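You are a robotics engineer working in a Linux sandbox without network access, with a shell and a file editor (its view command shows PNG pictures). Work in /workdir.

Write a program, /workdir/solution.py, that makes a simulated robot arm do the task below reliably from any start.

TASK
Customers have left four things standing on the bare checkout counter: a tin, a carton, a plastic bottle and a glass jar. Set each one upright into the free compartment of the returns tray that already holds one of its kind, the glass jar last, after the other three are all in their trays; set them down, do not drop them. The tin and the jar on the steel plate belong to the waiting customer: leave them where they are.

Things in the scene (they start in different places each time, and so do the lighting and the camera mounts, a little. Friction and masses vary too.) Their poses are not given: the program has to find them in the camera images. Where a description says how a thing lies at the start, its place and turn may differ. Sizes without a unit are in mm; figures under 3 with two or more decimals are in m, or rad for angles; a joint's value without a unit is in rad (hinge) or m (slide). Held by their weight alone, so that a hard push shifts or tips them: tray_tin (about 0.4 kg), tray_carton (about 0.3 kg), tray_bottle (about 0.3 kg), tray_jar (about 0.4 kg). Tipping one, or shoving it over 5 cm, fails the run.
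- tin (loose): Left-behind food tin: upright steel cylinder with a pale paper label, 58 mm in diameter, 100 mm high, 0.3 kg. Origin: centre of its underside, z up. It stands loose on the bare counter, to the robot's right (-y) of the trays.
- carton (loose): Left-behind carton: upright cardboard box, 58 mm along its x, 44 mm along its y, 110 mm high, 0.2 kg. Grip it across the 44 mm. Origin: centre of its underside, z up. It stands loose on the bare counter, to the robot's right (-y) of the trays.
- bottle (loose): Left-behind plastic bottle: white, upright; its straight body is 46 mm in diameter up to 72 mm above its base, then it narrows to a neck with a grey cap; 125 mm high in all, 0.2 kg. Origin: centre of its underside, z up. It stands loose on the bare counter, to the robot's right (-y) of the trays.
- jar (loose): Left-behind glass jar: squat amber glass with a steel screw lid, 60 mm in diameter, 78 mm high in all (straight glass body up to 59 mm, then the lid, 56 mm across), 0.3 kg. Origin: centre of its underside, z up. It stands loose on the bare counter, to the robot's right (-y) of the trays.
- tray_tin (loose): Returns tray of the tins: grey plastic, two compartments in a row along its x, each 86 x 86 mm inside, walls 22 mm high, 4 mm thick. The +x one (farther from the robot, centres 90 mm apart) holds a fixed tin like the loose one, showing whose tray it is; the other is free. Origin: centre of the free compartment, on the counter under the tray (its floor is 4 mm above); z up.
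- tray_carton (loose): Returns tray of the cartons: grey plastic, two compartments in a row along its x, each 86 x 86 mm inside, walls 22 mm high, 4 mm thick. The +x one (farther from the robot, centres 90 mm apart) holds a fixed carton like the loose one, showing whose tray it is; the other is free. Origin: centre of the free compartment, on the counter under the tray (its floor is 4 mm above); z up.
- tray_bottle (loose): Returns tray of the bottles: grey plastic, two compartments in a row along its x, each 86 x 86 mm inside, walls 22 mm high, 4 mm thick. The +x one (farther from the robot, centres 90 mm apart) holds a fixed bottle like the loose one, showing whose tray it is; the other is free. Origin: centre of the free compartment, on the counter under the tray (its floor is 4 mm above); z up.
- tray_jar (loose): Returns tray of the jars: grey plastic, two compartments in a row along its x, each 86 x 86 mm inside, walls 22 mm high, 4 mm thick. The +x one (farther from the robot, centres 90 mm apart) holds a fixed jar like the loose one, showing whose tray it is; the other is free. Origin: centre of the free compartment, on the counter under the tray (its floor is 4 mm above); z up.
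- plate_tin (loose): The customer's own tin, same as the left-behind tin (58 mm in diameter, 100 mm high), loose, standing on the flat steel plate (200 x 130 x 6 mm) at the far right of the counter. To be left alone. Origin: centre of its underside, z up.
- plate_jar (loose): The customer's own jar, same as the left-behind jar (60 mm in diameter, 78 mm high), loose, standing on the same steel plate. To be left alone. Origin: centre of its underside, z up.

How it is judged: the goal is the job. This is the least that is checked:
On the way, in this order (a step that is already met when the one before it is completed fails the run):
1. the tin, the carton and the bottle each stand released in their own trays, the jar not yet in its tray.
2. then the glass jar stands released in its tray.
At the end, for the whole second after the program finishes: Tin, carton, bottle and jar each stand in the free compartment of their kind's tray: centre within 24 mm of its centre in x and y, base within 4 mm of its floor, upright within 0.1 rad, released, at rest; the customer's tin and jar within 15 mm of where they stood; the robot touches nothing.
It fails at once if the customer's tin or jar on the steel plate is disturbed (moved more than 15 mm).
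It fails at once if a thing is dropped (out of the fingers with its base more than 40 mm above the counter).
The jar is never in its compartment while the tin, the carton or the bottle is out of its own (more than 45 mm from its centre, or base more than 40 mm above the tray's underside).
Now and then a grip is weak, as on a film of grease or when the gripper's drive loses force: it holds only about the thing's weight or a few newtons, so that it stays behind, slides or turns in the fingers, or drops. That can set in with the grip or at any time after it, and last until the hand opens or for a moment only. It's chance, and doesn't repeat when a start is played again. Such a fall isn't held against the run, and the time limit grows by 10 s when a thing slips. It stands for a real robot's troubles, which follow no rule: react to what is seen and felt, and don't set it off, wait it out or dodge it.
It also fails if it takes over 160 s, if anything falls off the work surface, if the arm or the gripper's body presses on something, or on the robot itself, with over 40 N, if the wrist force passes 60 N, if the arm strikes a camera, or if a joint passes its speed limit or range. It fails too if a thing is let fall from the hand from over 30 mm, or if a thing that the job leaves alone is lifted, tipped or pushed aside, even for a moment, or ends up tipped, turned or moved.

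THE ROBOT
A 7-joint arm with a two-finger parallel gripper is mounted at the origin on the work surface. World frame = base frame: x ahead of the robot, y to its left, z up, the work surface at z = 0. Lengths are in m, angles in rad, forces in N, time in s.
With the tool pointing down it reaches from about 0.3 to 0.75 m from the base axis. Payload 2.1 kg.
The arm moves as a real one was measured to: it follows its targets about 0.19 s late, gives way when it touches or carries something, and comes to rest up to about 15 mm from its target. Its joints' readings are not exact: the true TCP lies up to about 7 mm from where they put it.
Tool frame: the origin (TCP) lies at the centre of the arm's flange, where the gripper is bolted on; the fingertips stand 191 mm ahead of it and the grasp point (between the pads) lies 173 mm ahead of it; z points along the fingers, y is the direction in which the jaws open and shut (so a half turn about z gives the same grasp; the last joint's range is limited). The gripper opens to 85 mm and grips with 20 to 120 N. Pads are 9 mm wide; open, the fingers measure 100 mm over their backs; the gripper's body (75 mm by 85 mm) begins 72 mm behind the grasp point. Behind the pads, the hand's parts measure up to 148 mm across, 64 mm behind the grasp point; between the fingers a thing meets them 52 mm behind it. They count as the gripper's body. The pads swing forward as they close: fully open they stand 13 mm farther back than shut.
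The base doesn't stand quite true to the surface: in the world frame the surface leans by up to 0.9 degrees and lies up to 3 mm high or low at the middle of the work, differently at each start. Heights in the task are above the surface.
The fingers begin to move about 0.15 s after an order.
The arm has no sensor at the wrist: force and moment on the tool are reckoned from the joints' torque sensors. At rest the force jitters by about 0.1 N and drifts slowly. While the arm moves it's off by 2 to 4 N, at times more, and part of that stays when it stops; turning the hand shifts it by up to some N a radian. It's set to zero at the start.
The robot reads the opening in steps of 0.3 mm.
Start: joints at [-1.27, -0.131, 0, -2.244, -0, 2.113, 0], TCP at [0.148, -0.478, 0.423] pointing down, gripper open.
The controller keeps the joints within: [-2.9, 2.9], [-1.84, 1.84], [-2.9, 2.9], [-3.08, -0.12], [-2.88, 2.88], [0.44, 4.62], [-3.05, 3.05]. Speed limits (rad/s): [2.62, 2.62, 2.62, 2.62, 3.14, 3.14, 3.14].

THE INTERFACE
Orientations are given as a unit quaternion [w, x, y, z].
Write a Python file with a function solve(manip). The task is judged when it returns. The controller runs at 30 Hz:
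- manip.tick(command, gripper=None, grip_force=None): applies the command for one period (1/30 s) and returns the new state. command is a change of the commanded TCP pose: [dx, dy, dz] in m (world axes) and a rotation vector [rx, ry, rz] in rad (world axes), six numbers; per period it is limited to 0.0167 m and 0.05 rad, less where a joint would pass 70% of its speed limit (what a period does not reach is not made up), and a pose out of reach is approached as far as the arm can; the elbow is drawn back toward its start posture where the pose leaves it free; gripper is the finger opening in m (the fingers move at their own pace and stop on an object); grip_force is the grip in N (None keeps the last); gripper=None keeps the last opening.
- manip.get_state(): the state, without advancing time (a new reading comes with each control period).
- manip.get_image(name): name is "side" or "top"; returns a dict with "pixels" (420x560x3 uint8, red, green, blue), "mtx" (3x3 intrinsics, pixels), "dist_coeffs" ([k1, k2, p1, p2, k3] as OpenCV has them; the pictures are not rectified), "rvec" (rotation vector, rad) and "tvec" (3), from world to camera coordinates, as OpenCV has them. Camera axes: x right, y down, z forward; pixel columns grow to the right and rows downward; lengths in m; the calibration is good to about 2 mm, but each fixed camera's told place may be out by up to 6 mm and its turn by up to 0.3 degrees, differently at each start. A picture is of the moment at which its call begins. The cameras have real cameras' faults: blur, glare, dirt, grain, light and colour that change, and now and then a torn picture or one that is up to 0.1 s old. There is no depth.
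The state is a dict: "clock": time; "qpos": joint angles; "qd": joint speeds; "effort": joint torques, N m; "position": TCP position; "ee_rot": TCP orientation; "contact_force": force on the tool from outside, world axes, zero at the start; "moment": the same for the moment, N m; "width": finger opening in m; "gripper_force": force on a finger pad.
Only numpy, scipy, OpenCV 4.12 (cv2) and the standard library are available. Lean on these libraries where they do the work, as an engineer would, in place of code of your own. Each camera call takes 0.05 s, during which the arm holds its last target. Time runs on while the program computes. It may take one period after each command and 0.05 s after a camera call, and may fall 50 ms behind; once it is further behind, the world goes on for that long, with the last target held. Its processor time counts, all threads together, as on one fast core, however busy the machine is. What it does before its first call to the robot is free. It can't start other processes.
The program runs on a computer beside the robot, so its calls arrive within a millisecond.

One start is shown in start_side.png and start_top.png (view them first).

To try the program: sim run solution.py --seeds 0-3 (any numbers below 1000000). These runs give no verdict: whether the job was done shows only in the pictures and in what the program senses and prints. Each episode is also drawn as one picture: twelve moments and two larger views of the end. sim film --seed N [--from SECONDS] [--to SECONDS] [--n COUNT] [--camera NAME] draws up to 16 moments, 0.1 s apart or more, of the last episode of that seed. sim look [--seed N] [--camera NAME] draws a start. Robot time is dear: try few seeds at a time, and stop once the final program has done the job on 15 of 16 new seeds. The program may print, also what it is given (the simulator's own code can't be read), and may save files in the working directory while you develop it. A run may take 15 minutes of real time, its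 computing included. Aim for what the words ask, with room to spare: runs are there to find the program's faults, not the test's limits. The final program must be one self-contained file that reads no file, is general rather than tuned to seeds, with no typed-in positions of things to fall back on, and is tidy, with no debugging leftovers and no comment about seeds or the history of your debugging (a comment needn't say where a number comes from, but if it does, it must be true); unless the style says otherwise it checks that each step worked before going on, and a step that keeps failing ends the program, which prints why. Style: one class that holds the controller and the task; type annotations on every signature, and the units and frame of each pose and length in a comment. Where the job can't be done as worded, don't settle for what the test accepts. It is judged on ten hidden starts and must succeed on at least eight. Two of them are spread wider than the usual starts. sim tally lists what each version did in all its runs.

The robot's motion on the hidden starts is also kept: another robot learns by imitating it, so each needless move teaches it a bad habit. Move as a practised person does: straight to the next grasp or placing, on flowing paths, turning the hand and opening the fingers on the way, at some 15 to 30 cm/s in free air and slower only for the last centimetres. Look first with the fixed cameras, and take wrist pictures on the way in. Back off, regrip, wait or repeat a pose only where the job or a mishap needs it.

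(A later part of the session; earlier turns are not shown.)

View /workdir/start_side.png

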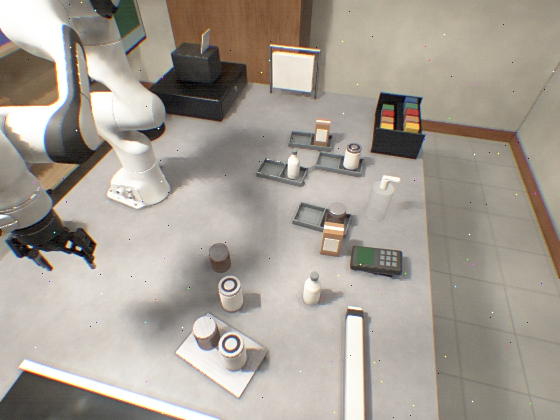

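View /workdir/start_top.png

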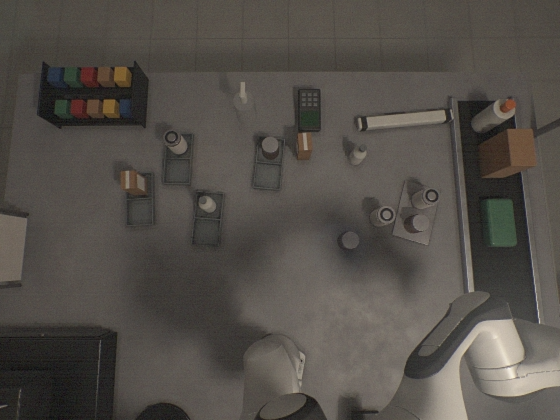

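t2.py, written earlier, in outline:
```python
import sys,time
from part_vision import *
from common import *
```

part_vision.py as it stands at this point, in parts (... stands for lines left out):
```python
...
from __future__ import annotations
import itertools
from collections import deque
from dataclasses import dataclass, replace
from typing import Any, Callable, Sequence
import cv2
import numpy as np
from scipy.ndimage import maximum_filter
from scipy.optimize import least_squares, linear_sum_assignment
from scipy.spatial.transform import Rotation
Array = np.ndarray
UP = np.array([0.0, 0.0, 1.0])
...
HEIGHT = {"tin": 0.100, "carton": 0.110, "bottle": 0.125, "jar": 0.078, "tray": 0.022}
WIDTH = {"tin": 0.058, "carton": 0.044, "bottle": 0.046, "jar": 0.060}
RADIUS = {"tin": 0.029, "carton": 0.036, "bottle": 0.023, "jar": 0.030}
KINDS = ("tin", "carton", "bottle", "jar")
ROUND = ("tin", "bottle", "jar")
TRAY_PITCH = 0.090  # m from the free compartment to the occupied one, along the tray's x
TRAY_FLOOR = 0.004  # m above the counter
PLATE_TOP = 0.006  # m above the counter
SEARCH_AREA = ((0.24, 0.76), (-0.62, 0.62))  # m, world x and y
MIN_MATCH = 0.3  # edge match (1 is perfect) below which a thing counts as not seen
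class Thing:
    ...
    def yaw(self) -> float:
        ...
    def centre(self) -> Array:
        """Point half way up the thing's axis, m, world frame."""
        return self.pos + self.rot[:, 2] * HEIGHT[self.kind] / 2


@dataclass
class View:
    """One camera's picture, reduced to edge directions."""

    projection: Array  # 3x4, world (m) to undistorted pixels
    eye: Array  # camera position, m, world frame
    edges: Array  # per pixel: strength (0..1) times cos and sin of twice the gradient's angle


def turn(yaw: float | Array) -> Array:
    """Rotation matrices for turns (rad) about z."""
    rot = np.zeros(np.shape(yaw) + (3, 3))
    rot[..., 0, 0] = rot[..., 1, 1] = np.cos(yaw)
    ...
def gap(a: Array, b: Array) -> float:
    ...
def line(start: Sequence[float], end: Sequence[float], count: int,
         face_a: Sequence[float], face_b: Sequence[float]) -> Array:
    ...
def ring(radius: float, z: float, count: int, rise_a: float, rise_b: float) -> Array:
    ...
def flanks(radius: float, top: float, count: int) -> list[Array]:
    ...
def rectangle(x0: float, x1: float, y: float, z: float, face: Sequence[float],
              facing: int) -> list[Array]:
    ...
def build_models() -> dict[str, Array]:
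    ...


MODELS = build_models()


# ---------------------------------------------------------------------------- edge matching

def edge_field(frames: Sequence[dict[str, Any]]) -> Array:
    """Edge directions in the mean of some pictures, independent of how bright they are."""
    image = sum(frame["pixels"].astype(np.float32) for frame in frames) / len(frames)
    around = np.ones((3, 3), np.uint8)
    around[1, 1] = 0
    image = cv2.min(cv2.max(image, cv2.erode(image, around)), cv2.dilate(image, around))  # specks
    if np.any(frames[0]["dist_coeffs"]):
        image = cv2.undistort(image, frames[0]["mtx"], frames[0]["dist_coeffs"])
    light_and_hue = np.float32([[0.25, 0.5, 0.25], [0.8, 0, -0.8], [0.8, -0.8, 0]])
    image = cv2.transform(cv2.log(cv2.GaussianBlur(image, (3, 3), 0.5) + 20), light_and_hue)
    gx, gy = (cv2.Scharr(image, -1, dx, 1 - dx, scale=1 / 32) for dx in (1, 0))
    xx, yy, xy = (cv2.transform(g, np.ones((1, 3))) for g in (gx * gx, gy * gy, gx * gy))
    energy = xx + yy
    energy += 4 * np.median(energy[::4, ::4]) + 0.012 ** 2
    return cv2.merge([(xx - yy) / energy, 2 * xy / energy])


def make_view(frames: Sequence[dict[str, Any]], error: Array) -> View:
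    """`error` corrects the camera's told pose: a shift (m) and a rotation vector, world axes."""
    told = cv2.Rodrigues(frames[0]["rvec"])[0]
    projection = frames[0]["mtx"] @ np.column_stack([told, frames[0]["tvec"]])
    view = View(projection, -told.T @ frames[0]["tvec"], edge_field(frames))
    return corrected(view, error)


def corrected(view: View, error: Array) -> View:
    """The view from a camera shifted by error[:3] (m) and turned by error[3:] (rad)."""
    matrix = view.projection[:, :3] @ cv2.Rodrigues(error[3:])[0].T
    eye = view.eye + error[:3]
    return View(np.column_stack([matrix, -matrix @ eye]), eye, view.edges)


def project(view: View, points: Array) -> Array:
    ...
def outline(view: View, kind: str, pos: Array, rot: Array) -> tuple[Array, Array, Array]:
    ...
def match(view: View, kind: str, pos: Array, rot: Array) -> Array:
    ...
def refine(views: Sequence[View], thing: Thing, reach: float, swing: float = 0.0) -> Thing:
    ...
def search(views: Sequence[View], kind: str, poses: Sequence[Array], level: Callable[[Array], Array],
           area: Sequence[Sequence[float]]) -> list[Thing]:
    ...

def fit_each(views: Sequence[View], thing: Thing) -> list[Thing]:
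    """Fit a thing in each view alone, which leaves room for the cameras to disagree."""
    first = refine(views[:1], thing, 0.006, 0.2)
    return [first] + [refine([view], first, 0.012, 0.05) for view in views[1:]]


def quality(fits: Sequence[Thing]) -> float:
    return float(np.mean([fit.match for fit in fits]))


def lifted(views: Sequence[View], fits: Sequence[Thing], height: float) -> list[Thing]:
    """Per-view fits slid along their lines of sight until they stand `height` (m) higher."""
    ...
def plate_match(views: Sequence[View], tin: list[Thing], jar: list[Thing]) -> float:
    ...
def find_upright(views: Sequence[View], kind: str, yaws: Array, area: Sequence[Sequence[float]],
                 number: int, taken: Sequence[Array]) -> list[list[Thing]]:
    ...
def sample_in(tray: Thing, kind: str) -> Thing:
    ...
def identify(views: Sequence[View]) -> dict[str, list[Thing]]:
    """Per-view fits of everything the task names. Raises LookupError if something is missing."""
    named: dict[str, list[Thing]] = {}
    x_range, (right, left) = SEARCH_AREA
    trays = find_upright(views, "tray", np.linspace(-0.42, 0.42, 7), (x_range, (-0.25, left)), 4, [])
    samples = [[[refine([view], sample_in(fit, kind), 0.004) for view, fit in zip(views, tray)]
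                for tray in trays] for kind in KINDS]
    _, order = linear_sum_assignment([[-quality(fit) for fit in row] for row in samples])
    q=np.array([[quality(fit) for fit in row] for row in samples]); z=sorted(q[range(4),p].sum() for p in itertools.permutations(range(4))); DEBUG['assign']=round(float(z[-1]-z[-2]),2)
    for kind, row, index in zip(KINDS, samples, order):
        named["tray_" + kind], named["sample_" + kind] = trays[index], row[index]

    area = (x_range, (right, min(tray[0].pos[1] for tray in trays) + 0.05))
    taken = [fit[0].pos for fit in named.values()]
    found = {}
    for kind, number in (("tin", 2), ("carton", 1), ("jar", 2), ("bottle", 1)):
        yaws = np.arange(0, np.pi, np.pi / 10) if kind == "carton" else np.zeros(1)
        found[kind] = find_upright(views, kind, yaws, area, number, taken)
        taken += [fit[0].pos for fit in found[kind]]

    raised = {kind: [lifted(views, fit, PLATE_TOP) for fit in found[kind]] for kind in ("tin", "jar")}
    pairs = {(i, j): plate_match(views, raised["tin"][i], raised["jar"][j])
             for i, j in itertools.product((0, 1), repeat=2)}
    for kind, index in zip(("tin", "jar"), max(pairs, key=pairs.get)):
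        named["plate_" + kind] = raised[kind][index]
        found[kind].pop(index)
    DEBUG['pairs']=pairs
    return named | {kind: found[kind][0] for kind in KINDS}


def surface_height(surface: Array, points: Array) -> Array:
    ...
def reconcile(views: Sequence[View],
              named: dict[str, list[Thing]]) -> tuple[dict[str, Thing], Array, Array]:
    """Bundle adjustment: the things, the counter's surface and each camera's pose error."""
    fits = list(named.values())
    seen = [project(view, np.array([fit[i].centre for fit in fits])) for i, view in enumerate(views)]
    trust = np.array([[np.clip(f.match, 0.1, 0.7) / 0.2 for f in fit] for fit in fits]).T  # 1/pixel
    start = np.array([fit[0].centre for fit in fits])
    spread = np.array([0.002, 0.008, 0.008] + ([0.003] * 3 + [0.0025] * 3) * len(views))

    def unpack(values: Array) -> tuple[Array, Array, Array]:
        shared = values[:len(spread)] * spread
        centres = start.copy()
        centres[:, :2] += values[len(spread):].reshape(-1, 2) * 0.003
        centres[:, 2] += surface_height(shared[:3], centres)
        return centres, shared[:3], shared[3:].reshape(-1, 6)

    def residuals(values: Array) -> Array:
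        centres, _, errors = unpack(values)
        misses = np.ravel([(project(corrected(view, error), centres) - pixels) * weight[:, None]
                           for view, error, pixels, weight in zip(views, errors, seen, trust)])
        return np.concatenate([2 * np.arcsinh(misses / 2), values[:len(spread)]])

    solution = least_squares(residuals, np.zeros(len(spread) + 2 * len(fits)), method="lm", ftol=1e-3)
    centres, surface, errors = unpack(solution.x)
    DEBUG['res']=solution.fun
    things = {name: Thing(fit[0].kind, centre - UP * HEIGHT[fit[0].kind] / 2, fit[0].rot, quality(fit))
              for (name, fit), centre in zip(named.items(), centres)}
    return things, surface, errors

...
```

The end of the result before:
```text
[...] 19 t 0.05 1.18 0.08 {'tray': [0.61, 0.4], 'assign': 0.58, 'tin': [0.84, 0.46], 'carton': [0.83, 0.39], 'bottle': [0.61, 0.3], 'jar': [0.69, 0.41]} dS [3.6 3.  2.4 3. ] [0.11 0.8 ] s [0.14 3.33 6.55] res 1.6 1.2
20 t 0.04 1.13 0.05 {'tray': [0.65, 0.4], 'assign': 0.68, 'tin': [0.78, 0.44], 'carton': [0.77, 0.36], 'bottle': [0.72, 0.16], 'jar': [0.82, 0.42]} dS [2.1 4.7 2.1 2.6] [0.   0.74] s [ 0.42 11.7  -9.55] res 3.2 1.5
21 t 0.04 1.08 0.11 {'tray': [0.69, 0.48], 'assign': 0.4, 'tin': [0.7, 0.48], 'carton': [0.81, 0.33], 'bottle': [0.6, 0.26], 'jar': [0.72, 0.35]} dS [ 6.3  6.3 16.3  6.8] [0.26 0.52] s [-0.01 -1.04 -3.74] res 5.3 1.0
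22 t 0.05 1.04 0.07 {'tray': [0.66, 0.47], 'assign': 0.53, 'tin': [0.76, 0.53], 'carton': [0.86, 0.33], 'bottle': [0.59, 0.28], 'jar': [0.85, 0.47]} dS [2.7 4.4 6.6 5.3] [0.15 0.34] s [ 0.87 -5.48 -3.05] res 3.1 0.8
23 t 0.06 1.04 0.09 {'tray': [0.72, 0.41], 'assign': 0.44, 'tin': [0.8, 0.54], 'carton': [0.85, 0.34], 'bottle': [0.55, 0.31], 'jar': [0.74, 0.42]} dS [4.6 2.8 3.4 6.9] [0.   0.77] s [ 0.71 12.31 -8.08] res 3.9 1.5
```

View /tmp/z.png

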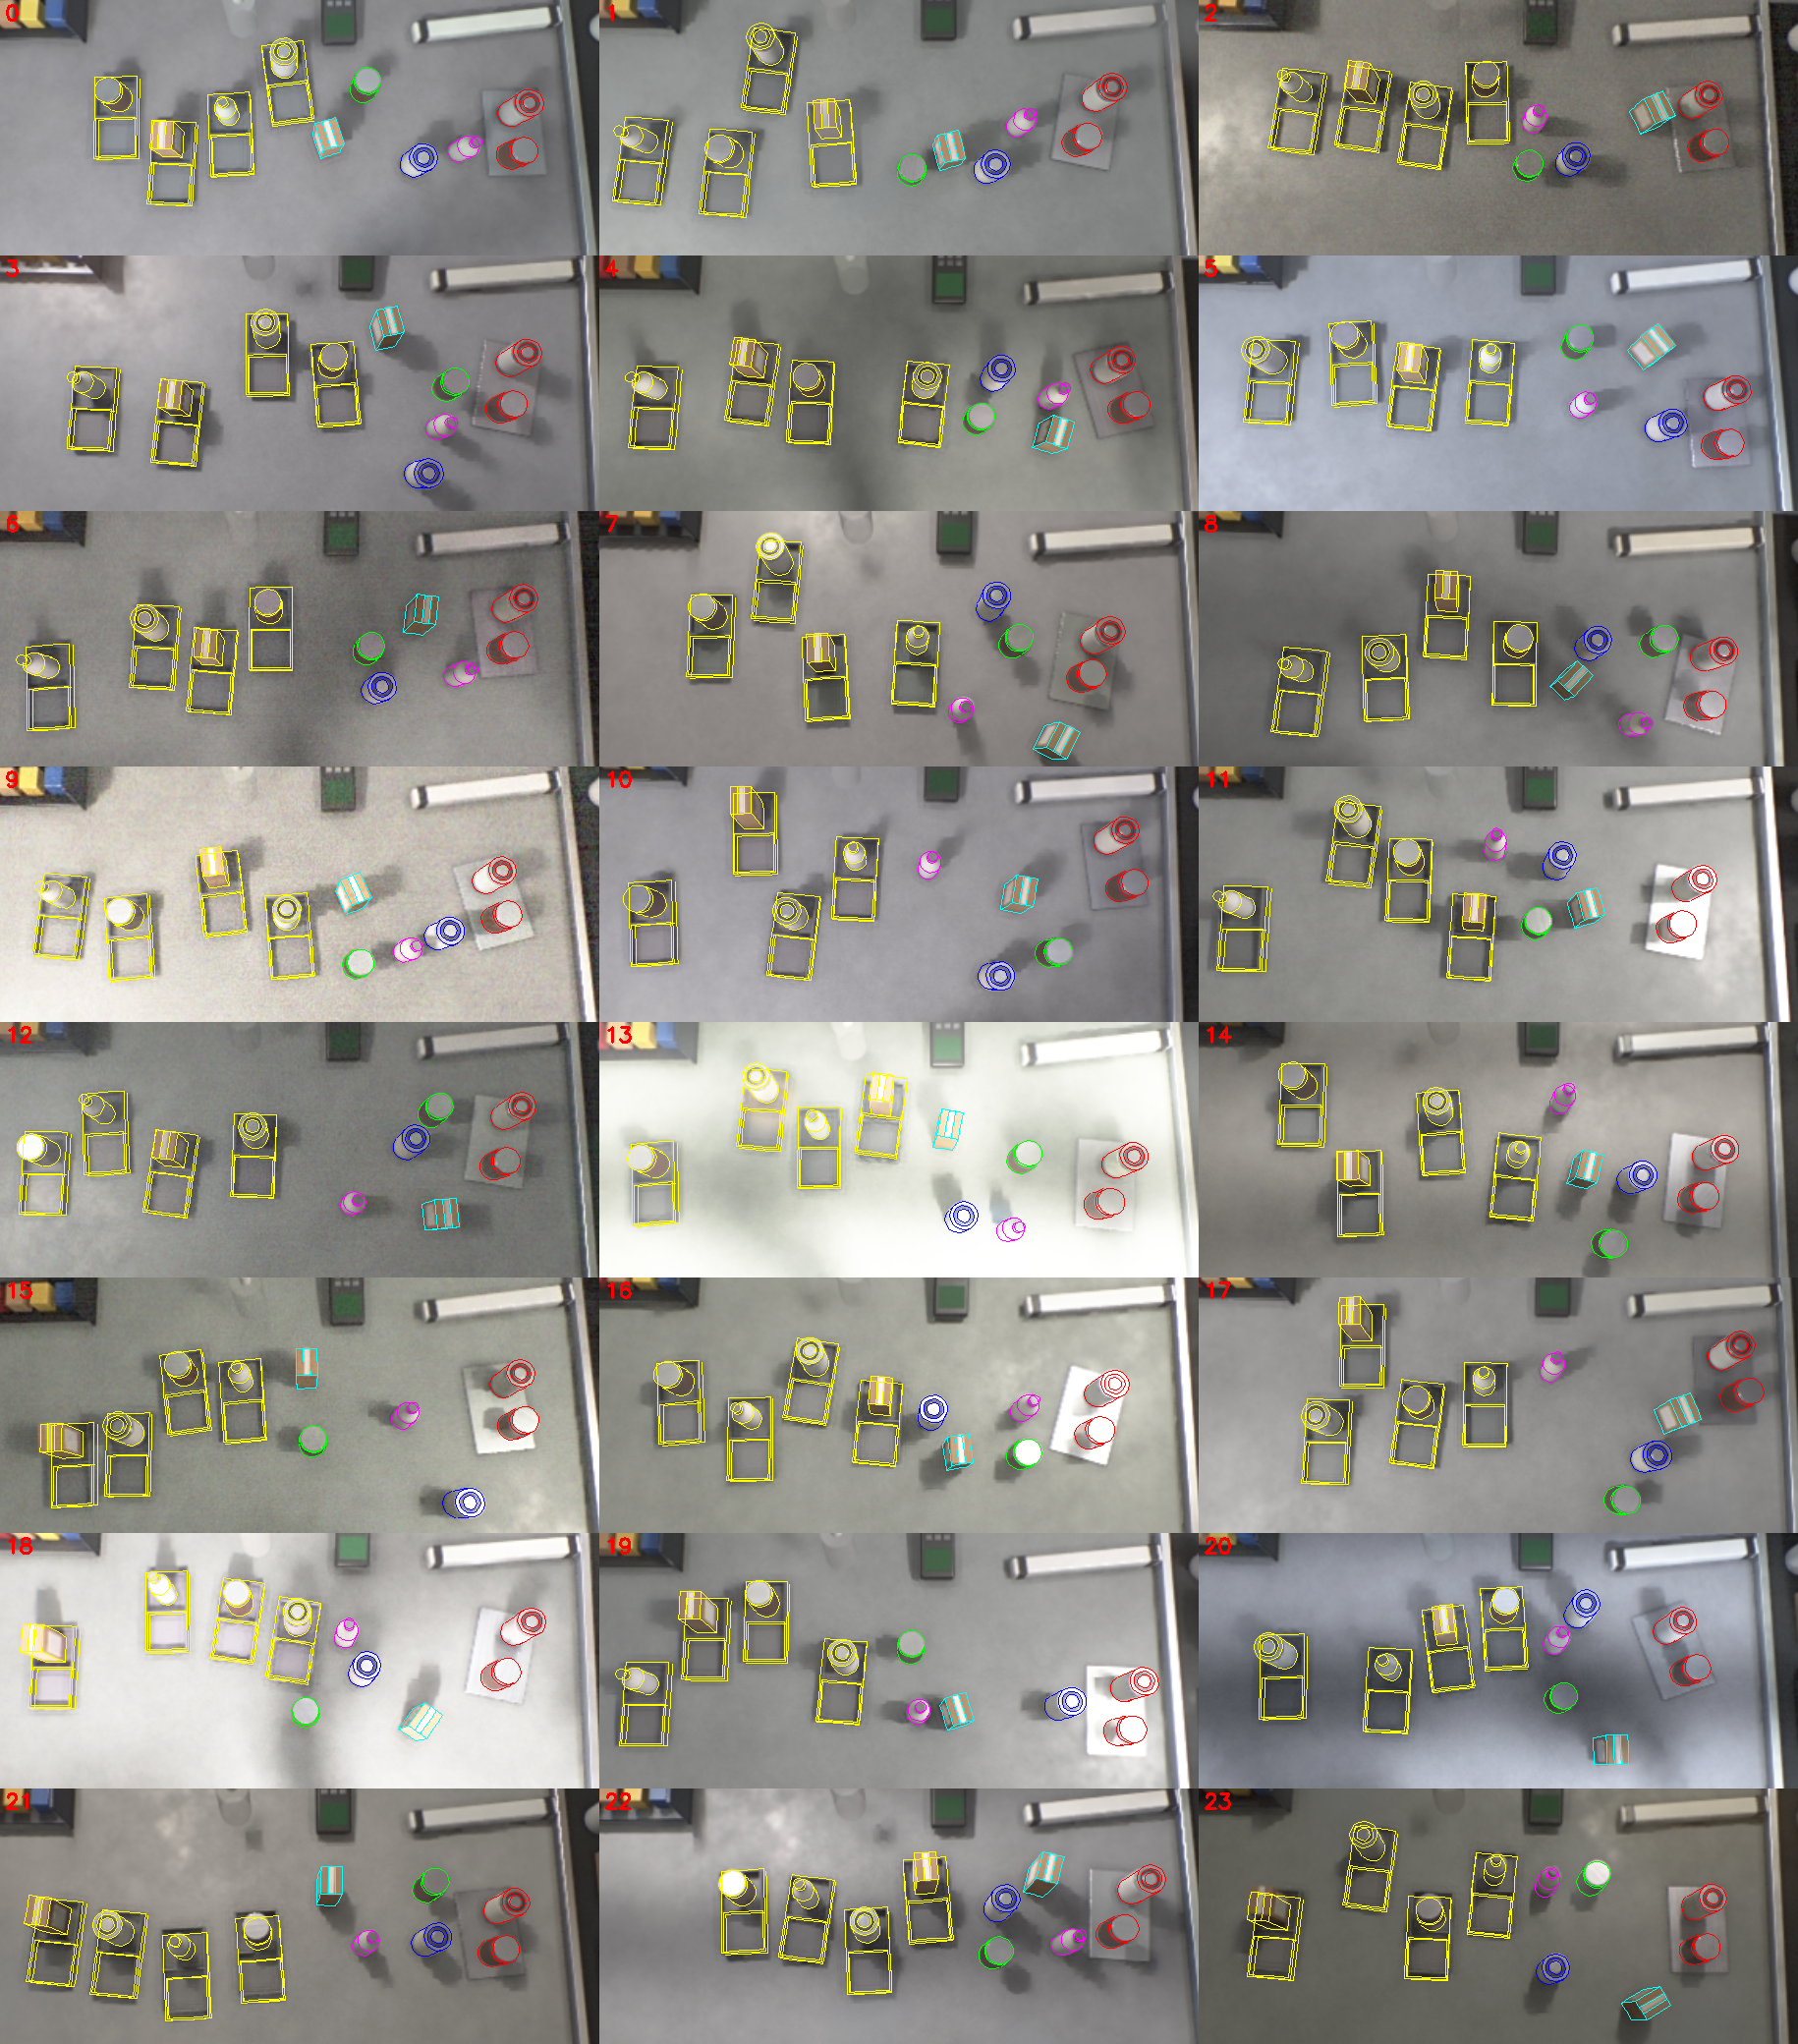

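```bash
cd /workdir; cat > t3.py <<'E'
from t2 import *
res=pickle.load(open('res1.pkl','rb'))
rows=[]
for i in [21,13,15,10,18]:
    T,s,e=res[i]; d=load(i); row=[]
    for j,c in enumerate(('top','side')):
        v=make_view(d[c][:1],e[j]); im=cv2.undistort(np.mean([f['pixels'] for f in d[c]],0).astype(np.float32),d[c][0]['mtx'],d[c][0]['dist_coeffs'])
        for k in KINDS:
            t=T['tray_'+k]
            g=np.stack(np.meshgrid(np.arange(-.08,.08,.0007),np.arange(.17,-.08,-.0007),[.022]),-1)[:,:,0][...,[1,0,2]]*[1,-1,1]
            px=project(v,g@t.rot.T+t.pos).astype(np.float32); a=cv2.remap(im,px,None,cv2.INTER_CUBIC)
            a=np.clip(a*130/np.median(a),0,255).astype(np.uint8)[...,::-1].copy()
            f=lambda x,y:(int((.08-y)/.0007),int((.17-x)/.0007))
            for x in(-.045,.045,.135):
                for y in(-.045,0,.045): cv2.circle(a,f(x,y),2,(0,0,255),-1)
            row.append(a)
    rows.append(np.hstack(row))
    print(i,[((T['sample_'+k].pos-sample_in(T['tray_'+k],k).pos)*1000).round(1)[:2] for k in KINDS])
cv2.imwrite('/tmp/z.png',np.vstack(rows))
D=np.array([[(T['sample_'+k].pos-sample_in(T['tray_'+k],k).pos)*1000 for k in KINDS] for T,s,e in res.values()]); print(np.median(D,0),D.std(0))
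E
python3 t3.py
```

View /tmp/z.png

```text
21 [array([3.1, 5.4]), array([3.5, 5.2]), array([15.5,  4.9]), array([6.7, 1. ])]
13 [array([ 1.9, -1.4]), array([-11.7,   3.9]), array([-2.6,  0.8]), array([ 0.1, -0.3])]
15 [array([ 4.9, -3.3]), array([0.9, 6.4]), array([ 2., -2.]), array([ 1.3, -1.1])]
10 [array([-0.5,  5.6]), array([-1.4,  4.9]), array([-0.3,  1.4]), array([-0.4,  3. ])]
18 [array([-4.9, -1.9]), array([-2.8,  3. ]), array([-3.4,  2.7]), array([-1.4,  3.1])]
[[0.37 0.04 0.25]
 [0.25 2.52 0.25]
 [0.48 2.41 0.26]
 [0.18 0.66 0.25]] [[2.22 2.78 0.68]
 [3.16 2.63 0.67]
 [3.47 2.27 0.7 ]
 [1.97 2.82 0.69]]
```

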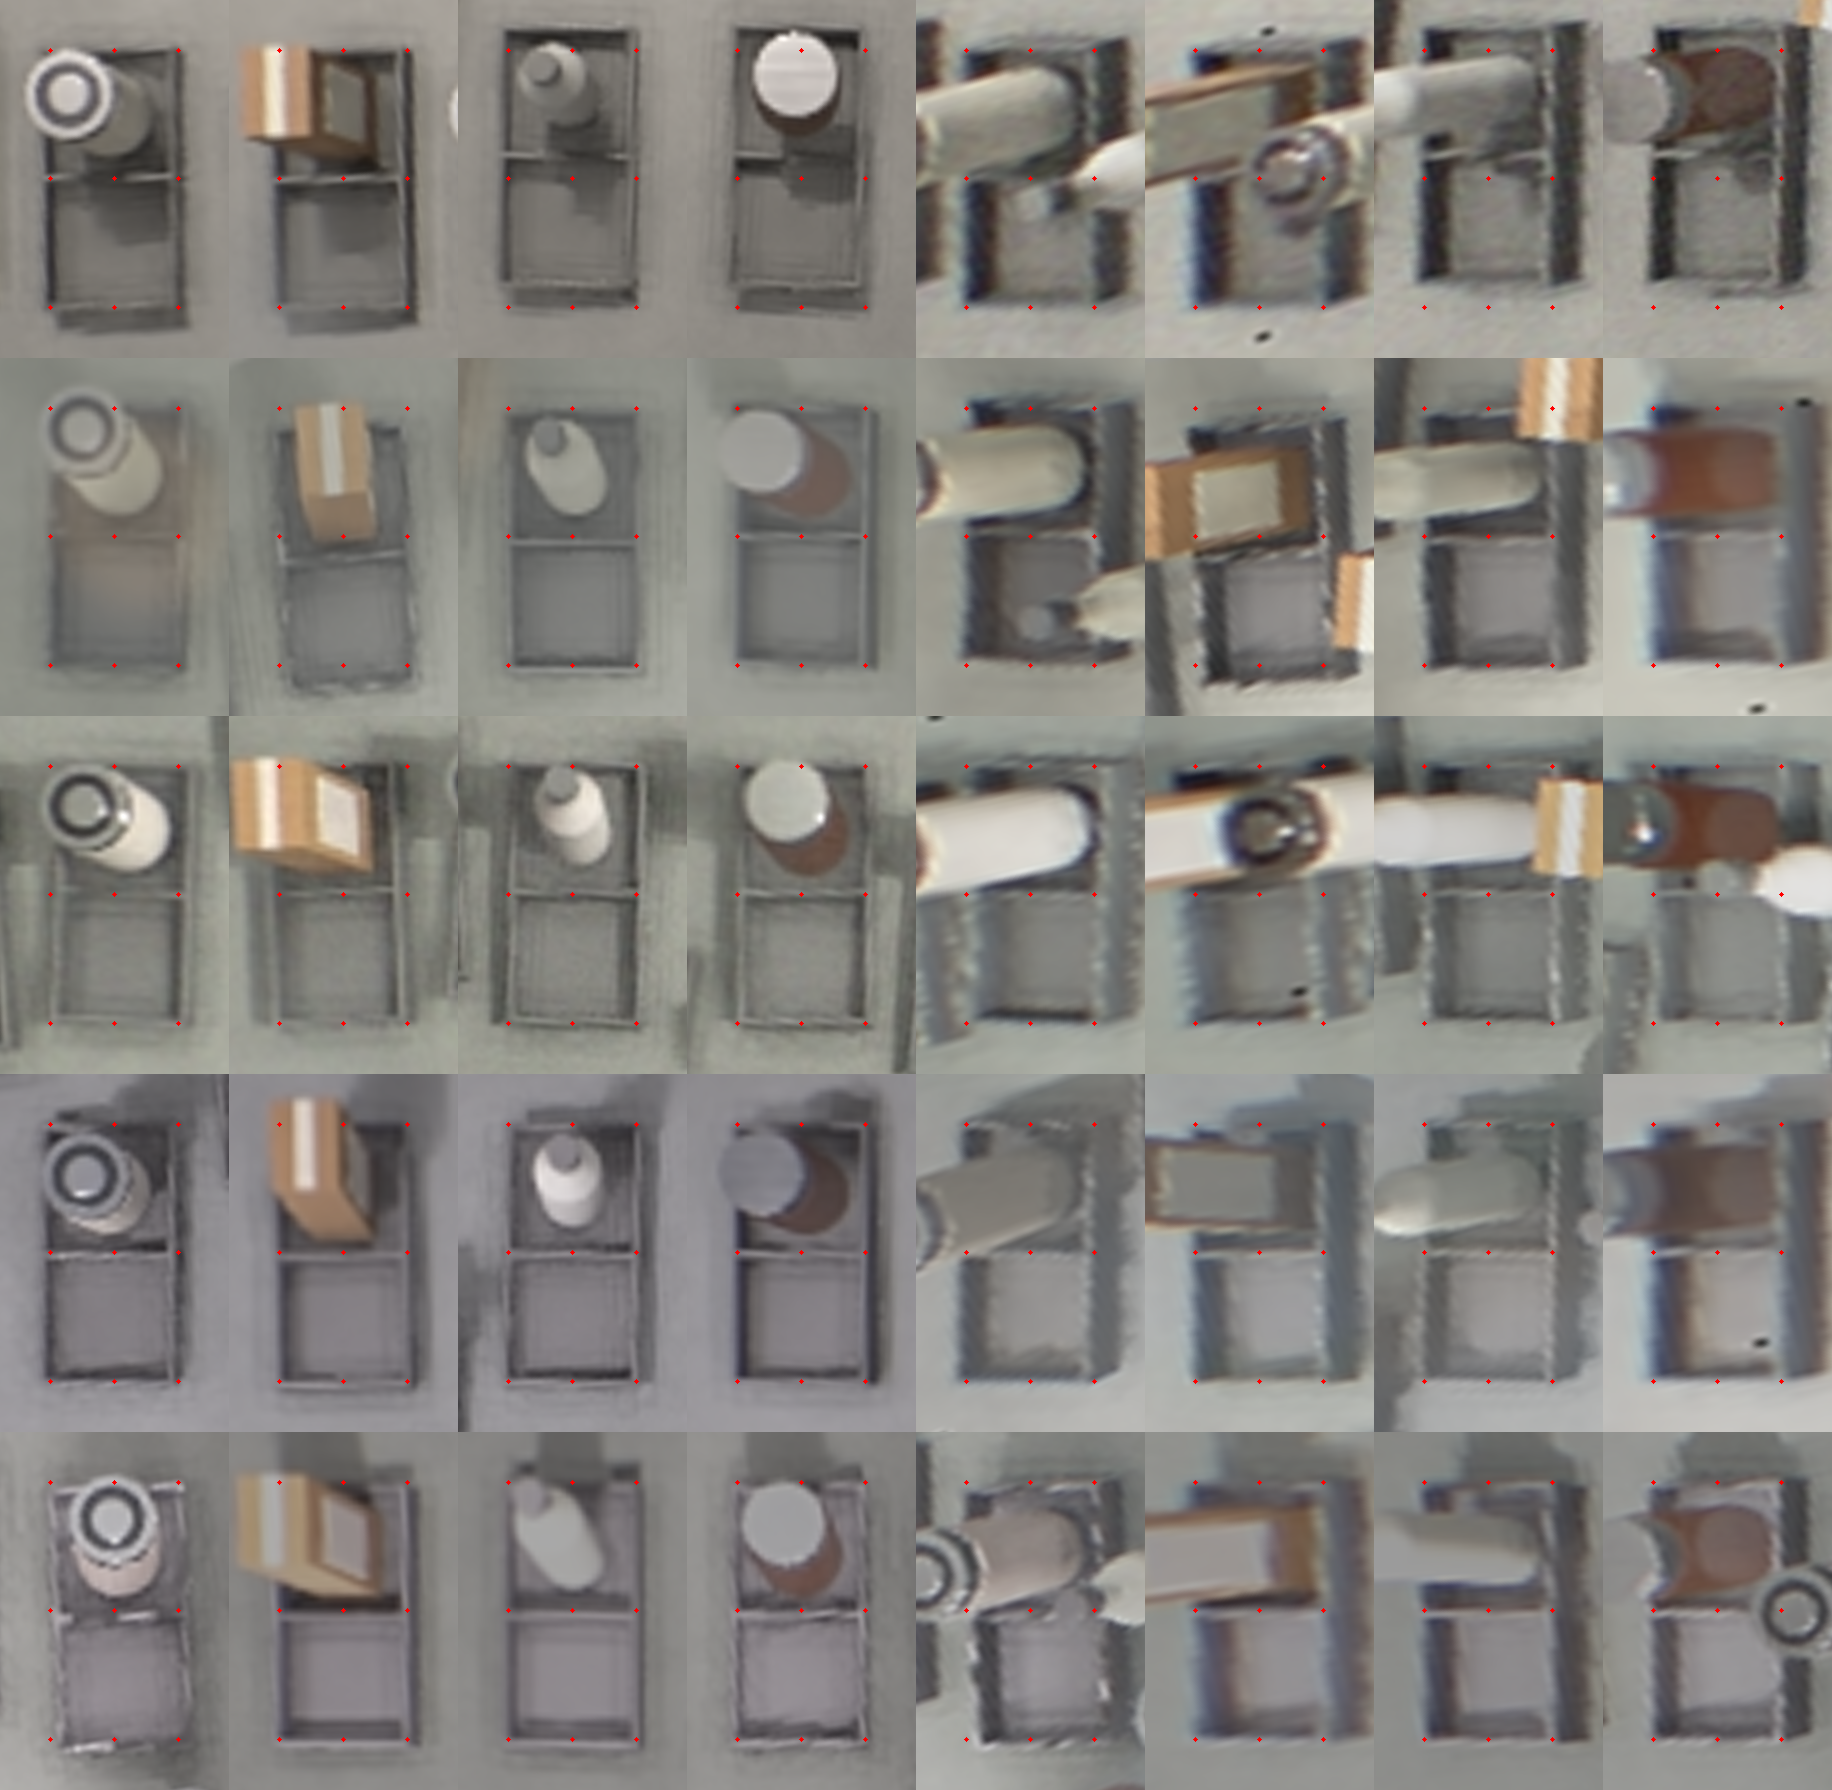

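```bash
cd /workdir; python3 - <<'E'
s=open('part_vision.py').read()
s=s.replace('''    """One camera's picture, reduced to edge directions."""
''','''    """One camera's picture, prepared for matching."""
''').replace('''    edges: Array  # per''','''    light: Array  # per pixel: log of the brightness
    edges: Array  # per''')
s=s.replace('''def edge_field(frames: Sequence[dict[str, Any]]) -> Array:
    """Edge directions in the mean of some pictures, independent of how bright they are."""''','''def features(frames: Sequence[dict[str, Any]]) -> tuple[Array, Array]:
    """Log brightness and edge directions of the mean of some pictures."""''').replace("return cv2.merge([(xx","return image[..., 0].copy(), cv2.merge([(xx").replace("edge_field(frames))","*features(frames))").replace("return View(np.column_stack([matrix, -matrix @ eye]), eye, view.edges)","return replace(view, projection=np.column_stack([matrix, -matrix @ eye]), eye=eye)")
s=s.replace('''def quality(''','''def fit_rim(views: Sequence[View], tray: Thing, reach: float) -> Thing:
    """A tray's pose from its rim, a thin bright line that shadows do not imitate; reach in m."""
    along = np.linspace(-0.036, 0.036, 7)
    rim = [((x, t), (1, 0)) for x in (-0.045, 0.045, 0.135) for t in along]
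    rim += [((x + t, y), (0, 1)) for x in (0.0, TRAY_PITCH) for y in (-0.045, 0.045) for t in along]
    points = np.array([[(x + d * nx, y + d * ny, HEIGHT["tray"]) for (x, y), (nx, ny) in rim]
                       for d in (-0.005, 0.0, 0.005)])
    for step in (0.002, 0.0007):
        shifts = np.arange(-reach, reach + step / 2, step)
        pos = tray.pos + np.array(list(itertools.product(shifts, shifts, [0.0])))
        rot = turn(tray.yaw + np.linspace(-6, 6, 9) * reach)
        scores = np.zeros((len(rot), len(pos)))
        for view, (row, turned) in itertools.product(views, zip(scores, rot)):
            pixels = project(view, tray.pos + points @ turned.T).reshape(1, -1, 2)
            moved = project(view, pos) - project(view, tray.pos)
            light = cv2.remap(view.light, np.float32(pixels) + np.float32(moved[:, None]), None,
                              cv2.INTER_LINEAR).reshape(len(pos), 3, -1)
            ridge = light[:, 1] - (light[:, 0] + light[:, 2]) / 2
            ridge -= 0.3 * np.abs(light[:, 0] - light[:, 2])
            row += np.tanh(np.maximum(ridge, 0) / 0.1).mean(axis=1)
        i, j = np.unravel_index(scores.argmax(), scores.shape)
        tray, reach = replace(tray, pos=pos[j], rot=rot[i]), 0.0021
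    return tray


def quality(''')
s=s.replace('''    samples = [[[refine([view], sample_in(fit, kind), 0.004) for view, fit in zip(views, tray)]
                for tray in trays] for kind in KINDS]
''','''    trays = [fit_rim(views[:1], tray[0], 0.018) for tray in trays]
    samples = [[fit_each(views, sample_in(tray, kind)) for tray in trays] for kind in KINDS]
''').replace('''named["tray_" + kind], named["sample_" + kind] = trays[index], row[index]''','''named["tray_" + kind], named["sample_" + kind] = [trays[index]], row[index]''').replace("min(tray[0].pos[1] for","min(tray.pos[1] for")
s=s.replace('''    fits = list(named.values())
''','''    trays={k:v for k,v in named.items() if len(v)==1}; named={k:v for k,v in named.items() if len(v)>1}
    fits = list(named.values())
''').replace('''    return things, surface''','''    for k,(t,) in trays.items():
        sm=things['sample_'+k[5:]]; p=t.pos+ sm.pos-named['sample_'+k[5:]][0].pos
        things[k]=fit_rim([corrected(v,e) for v,e in zip(views,errors)],replace(t,pos=p),0.006)
    return things, surface''')
open('part_vision.py','w').write(s)
E
export OMP_NUM_THREADS=1 OPENBLAS_NUM_THREADS=1; python3 t2.py 0 24 | sed 's/{.*}//'; python3 t3.py
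```

View /tmp/z.png

```text
0 t 0.09 1.27 0.15  dS [1.2 2.3 3.  2.5] [0.   0.78] s [ -1.   -10.56   5.77] res 2.4 1.3
1 t 0.06 0.95 0.09  dS [2.9 2.6 1.1 2.2] [0.   0.63] s [ 0.44 -7.55 10.33] res 2.0 1.3
2 t 0.04 0.86 0.08  dS [0.7 2.  9.1 1.8] [0.22 0.67] s [0.06 8.32 5.33] res 1.5 1.0
3 t 0.03 0.77 0.10  dS [1.1 2.1 1.7 1.5] [0.13 0.67] s [-0.21  3.79  0.44] res 3.0 0.5
4 t 0.05 0.84 0.08  dS [1.4 2.2 1.  1. ] [0.15 0.65] s [ 0.04 -2.24  8.02] res 3.2 1.0
5 t 0.03 0.81 0.10  dS [0.6 1.7 0.3 3.5] [0.14 0.69] s [-0.19  5.55 14.84] res 4.7 1.9
6 t 0.04 0.93 0.11  dS [0.2 1.5 3.5 2.9] [0.17 0.58] s [  0.3  -10.15  -1.5 ] res 2.1 1.3
7 t 0.03 0.88 0.08  dS [0.8 1.4 0.3 3.6] [0.08 0.71] s [ 0.38  9.11 12.99] res 1.4 1.6
8 t 0.04 0.79 0.09  dS [5.5 1.5 2.  1. ] [0.17 0.71] s [-0.11 -6.99  0.73] res 1.6 0.9
9 t 0.04 0.80 0.13  dS [1.3 1.2 1.6 0.2] [0.23 0.78] s [ 0.14 -3.65  1.28] res 4.3 0.9
10 t 0.03 0.90 0.11  dS [0.3 1.8 1.4 0.6] [0.13 0.7 ] s [ 1.16 -8.89 10.19] res 2.4 1.3
11 t 0.03 0.90 0.11  dS [1.7 2.  2.4 2. ] [0.12 0.7 ] s [0.23 8.18 0.98] res 2.2 1.5
12 t 0.06 0.98 0.19  dS [ 2.4 13.1  9.4  8.9] [0.09 0.8 ] s [0.22 4.63 7.08] res 2.9 0.9
13 t 0.03 0.95 0.10  dS [2.4 1.4 1.2 1.1] [0.   0.31] s [-0.05  0.68 -0.99] res 1.4 0.7
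14 t 0.05 0.81 0.11  dS [1.2 2.  1.7 1.4] [0.22 0.7 ] s [-0.78 -1.13 -2.72] res 2.8 0.7
15 t 0.03 0.85 0.09  dS [1.9 1.7 1.8 0.8] [0.   0.55] s [ 0.42  1.93 -4.21] res 2.1 0.7
16 t 0.04 0.81 0.09  dS [0.9 0.2 1.8 0.2] [0.   0.89] s [-0.24 -1.7   6.56] res 2.0 0.8
17 t 0.03 0.90 0.12  dS [0.9 1.2 0.8 1.6] [0.11 0.45] s [-0.51 -7.54 14.83] res 1.4 1.9
18 t 0.03 0.79 0.09  dS [0.6 1.3 0.7 1.7] [0.17 0.59] s [0.95 5.57 7.68] res 1.9 1.1
19 t 0.05 0.95 0.12  dS [0.8 0.3 1.8 1.5] [0.11 0.8 ] s [-0.41 -5.45 10.59] res 1.3 1.3
20 t 0.03 0.88 0.16  dS [0.6 2.4 2.3 0.7] [0.   0.74] s [ 0.14  9.87 -5.28] res 1.9 1.2
21 t 0.04 0.90 0.09  dS [0.4 2.  3.3 0.7] [0.26 0.52] s [-0.25 -1.56 -2.94] res 1.8 0.9
22 t 0.03 0.78 0.09  dS [1.2 1.7 1.9 1.3] [0.15 0.34] s [ 0.76 -8.55  1.91] res 2.9 1.1
23 t 0.03 0.82 0.09  dS [1.4 0.3 1.6 1.3] [0.   0.77] s [0.56 1.94 1.97] res 3.9 1.1
21 [array([0.2, 0.3]), array([1.8, 1. ]), array([0.6, 3.2]), array([-0.3,  0.7])]
13 [array([-0.3,  2.4]), array([ 1.4, -0.2]), array([0.7, 1. ]), array([ 0. , -1.1])]
15 [array([1.8, 0.5]), array([-0.1,  1.7]), array([-0. ,  1.8]), array([-0.6,  0.6])]
10 [array([-0.2,  0.2]), array([0.8, 1.6]), array([1.1, 0.7]), array([0.4, 0.5])]
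18 [array([ 0.3, -0.6]), array([ 1.3, -0.2]), array([ 0. , -0.7]), array([ 1.1, -1.4])]
[[-0.01  0.58  0.  ]
 [-0.1   0.63 -0.  ]
 [ 0.44  1.49  0.  ]
 [-0.03 -0.68 -0.  ]] [[0.82 1.29 0.  ]
 [2.54 1.72 0.  ]
 [2.41 1.5  0.  ]
 [2.02 1.26 0.  ]]
```

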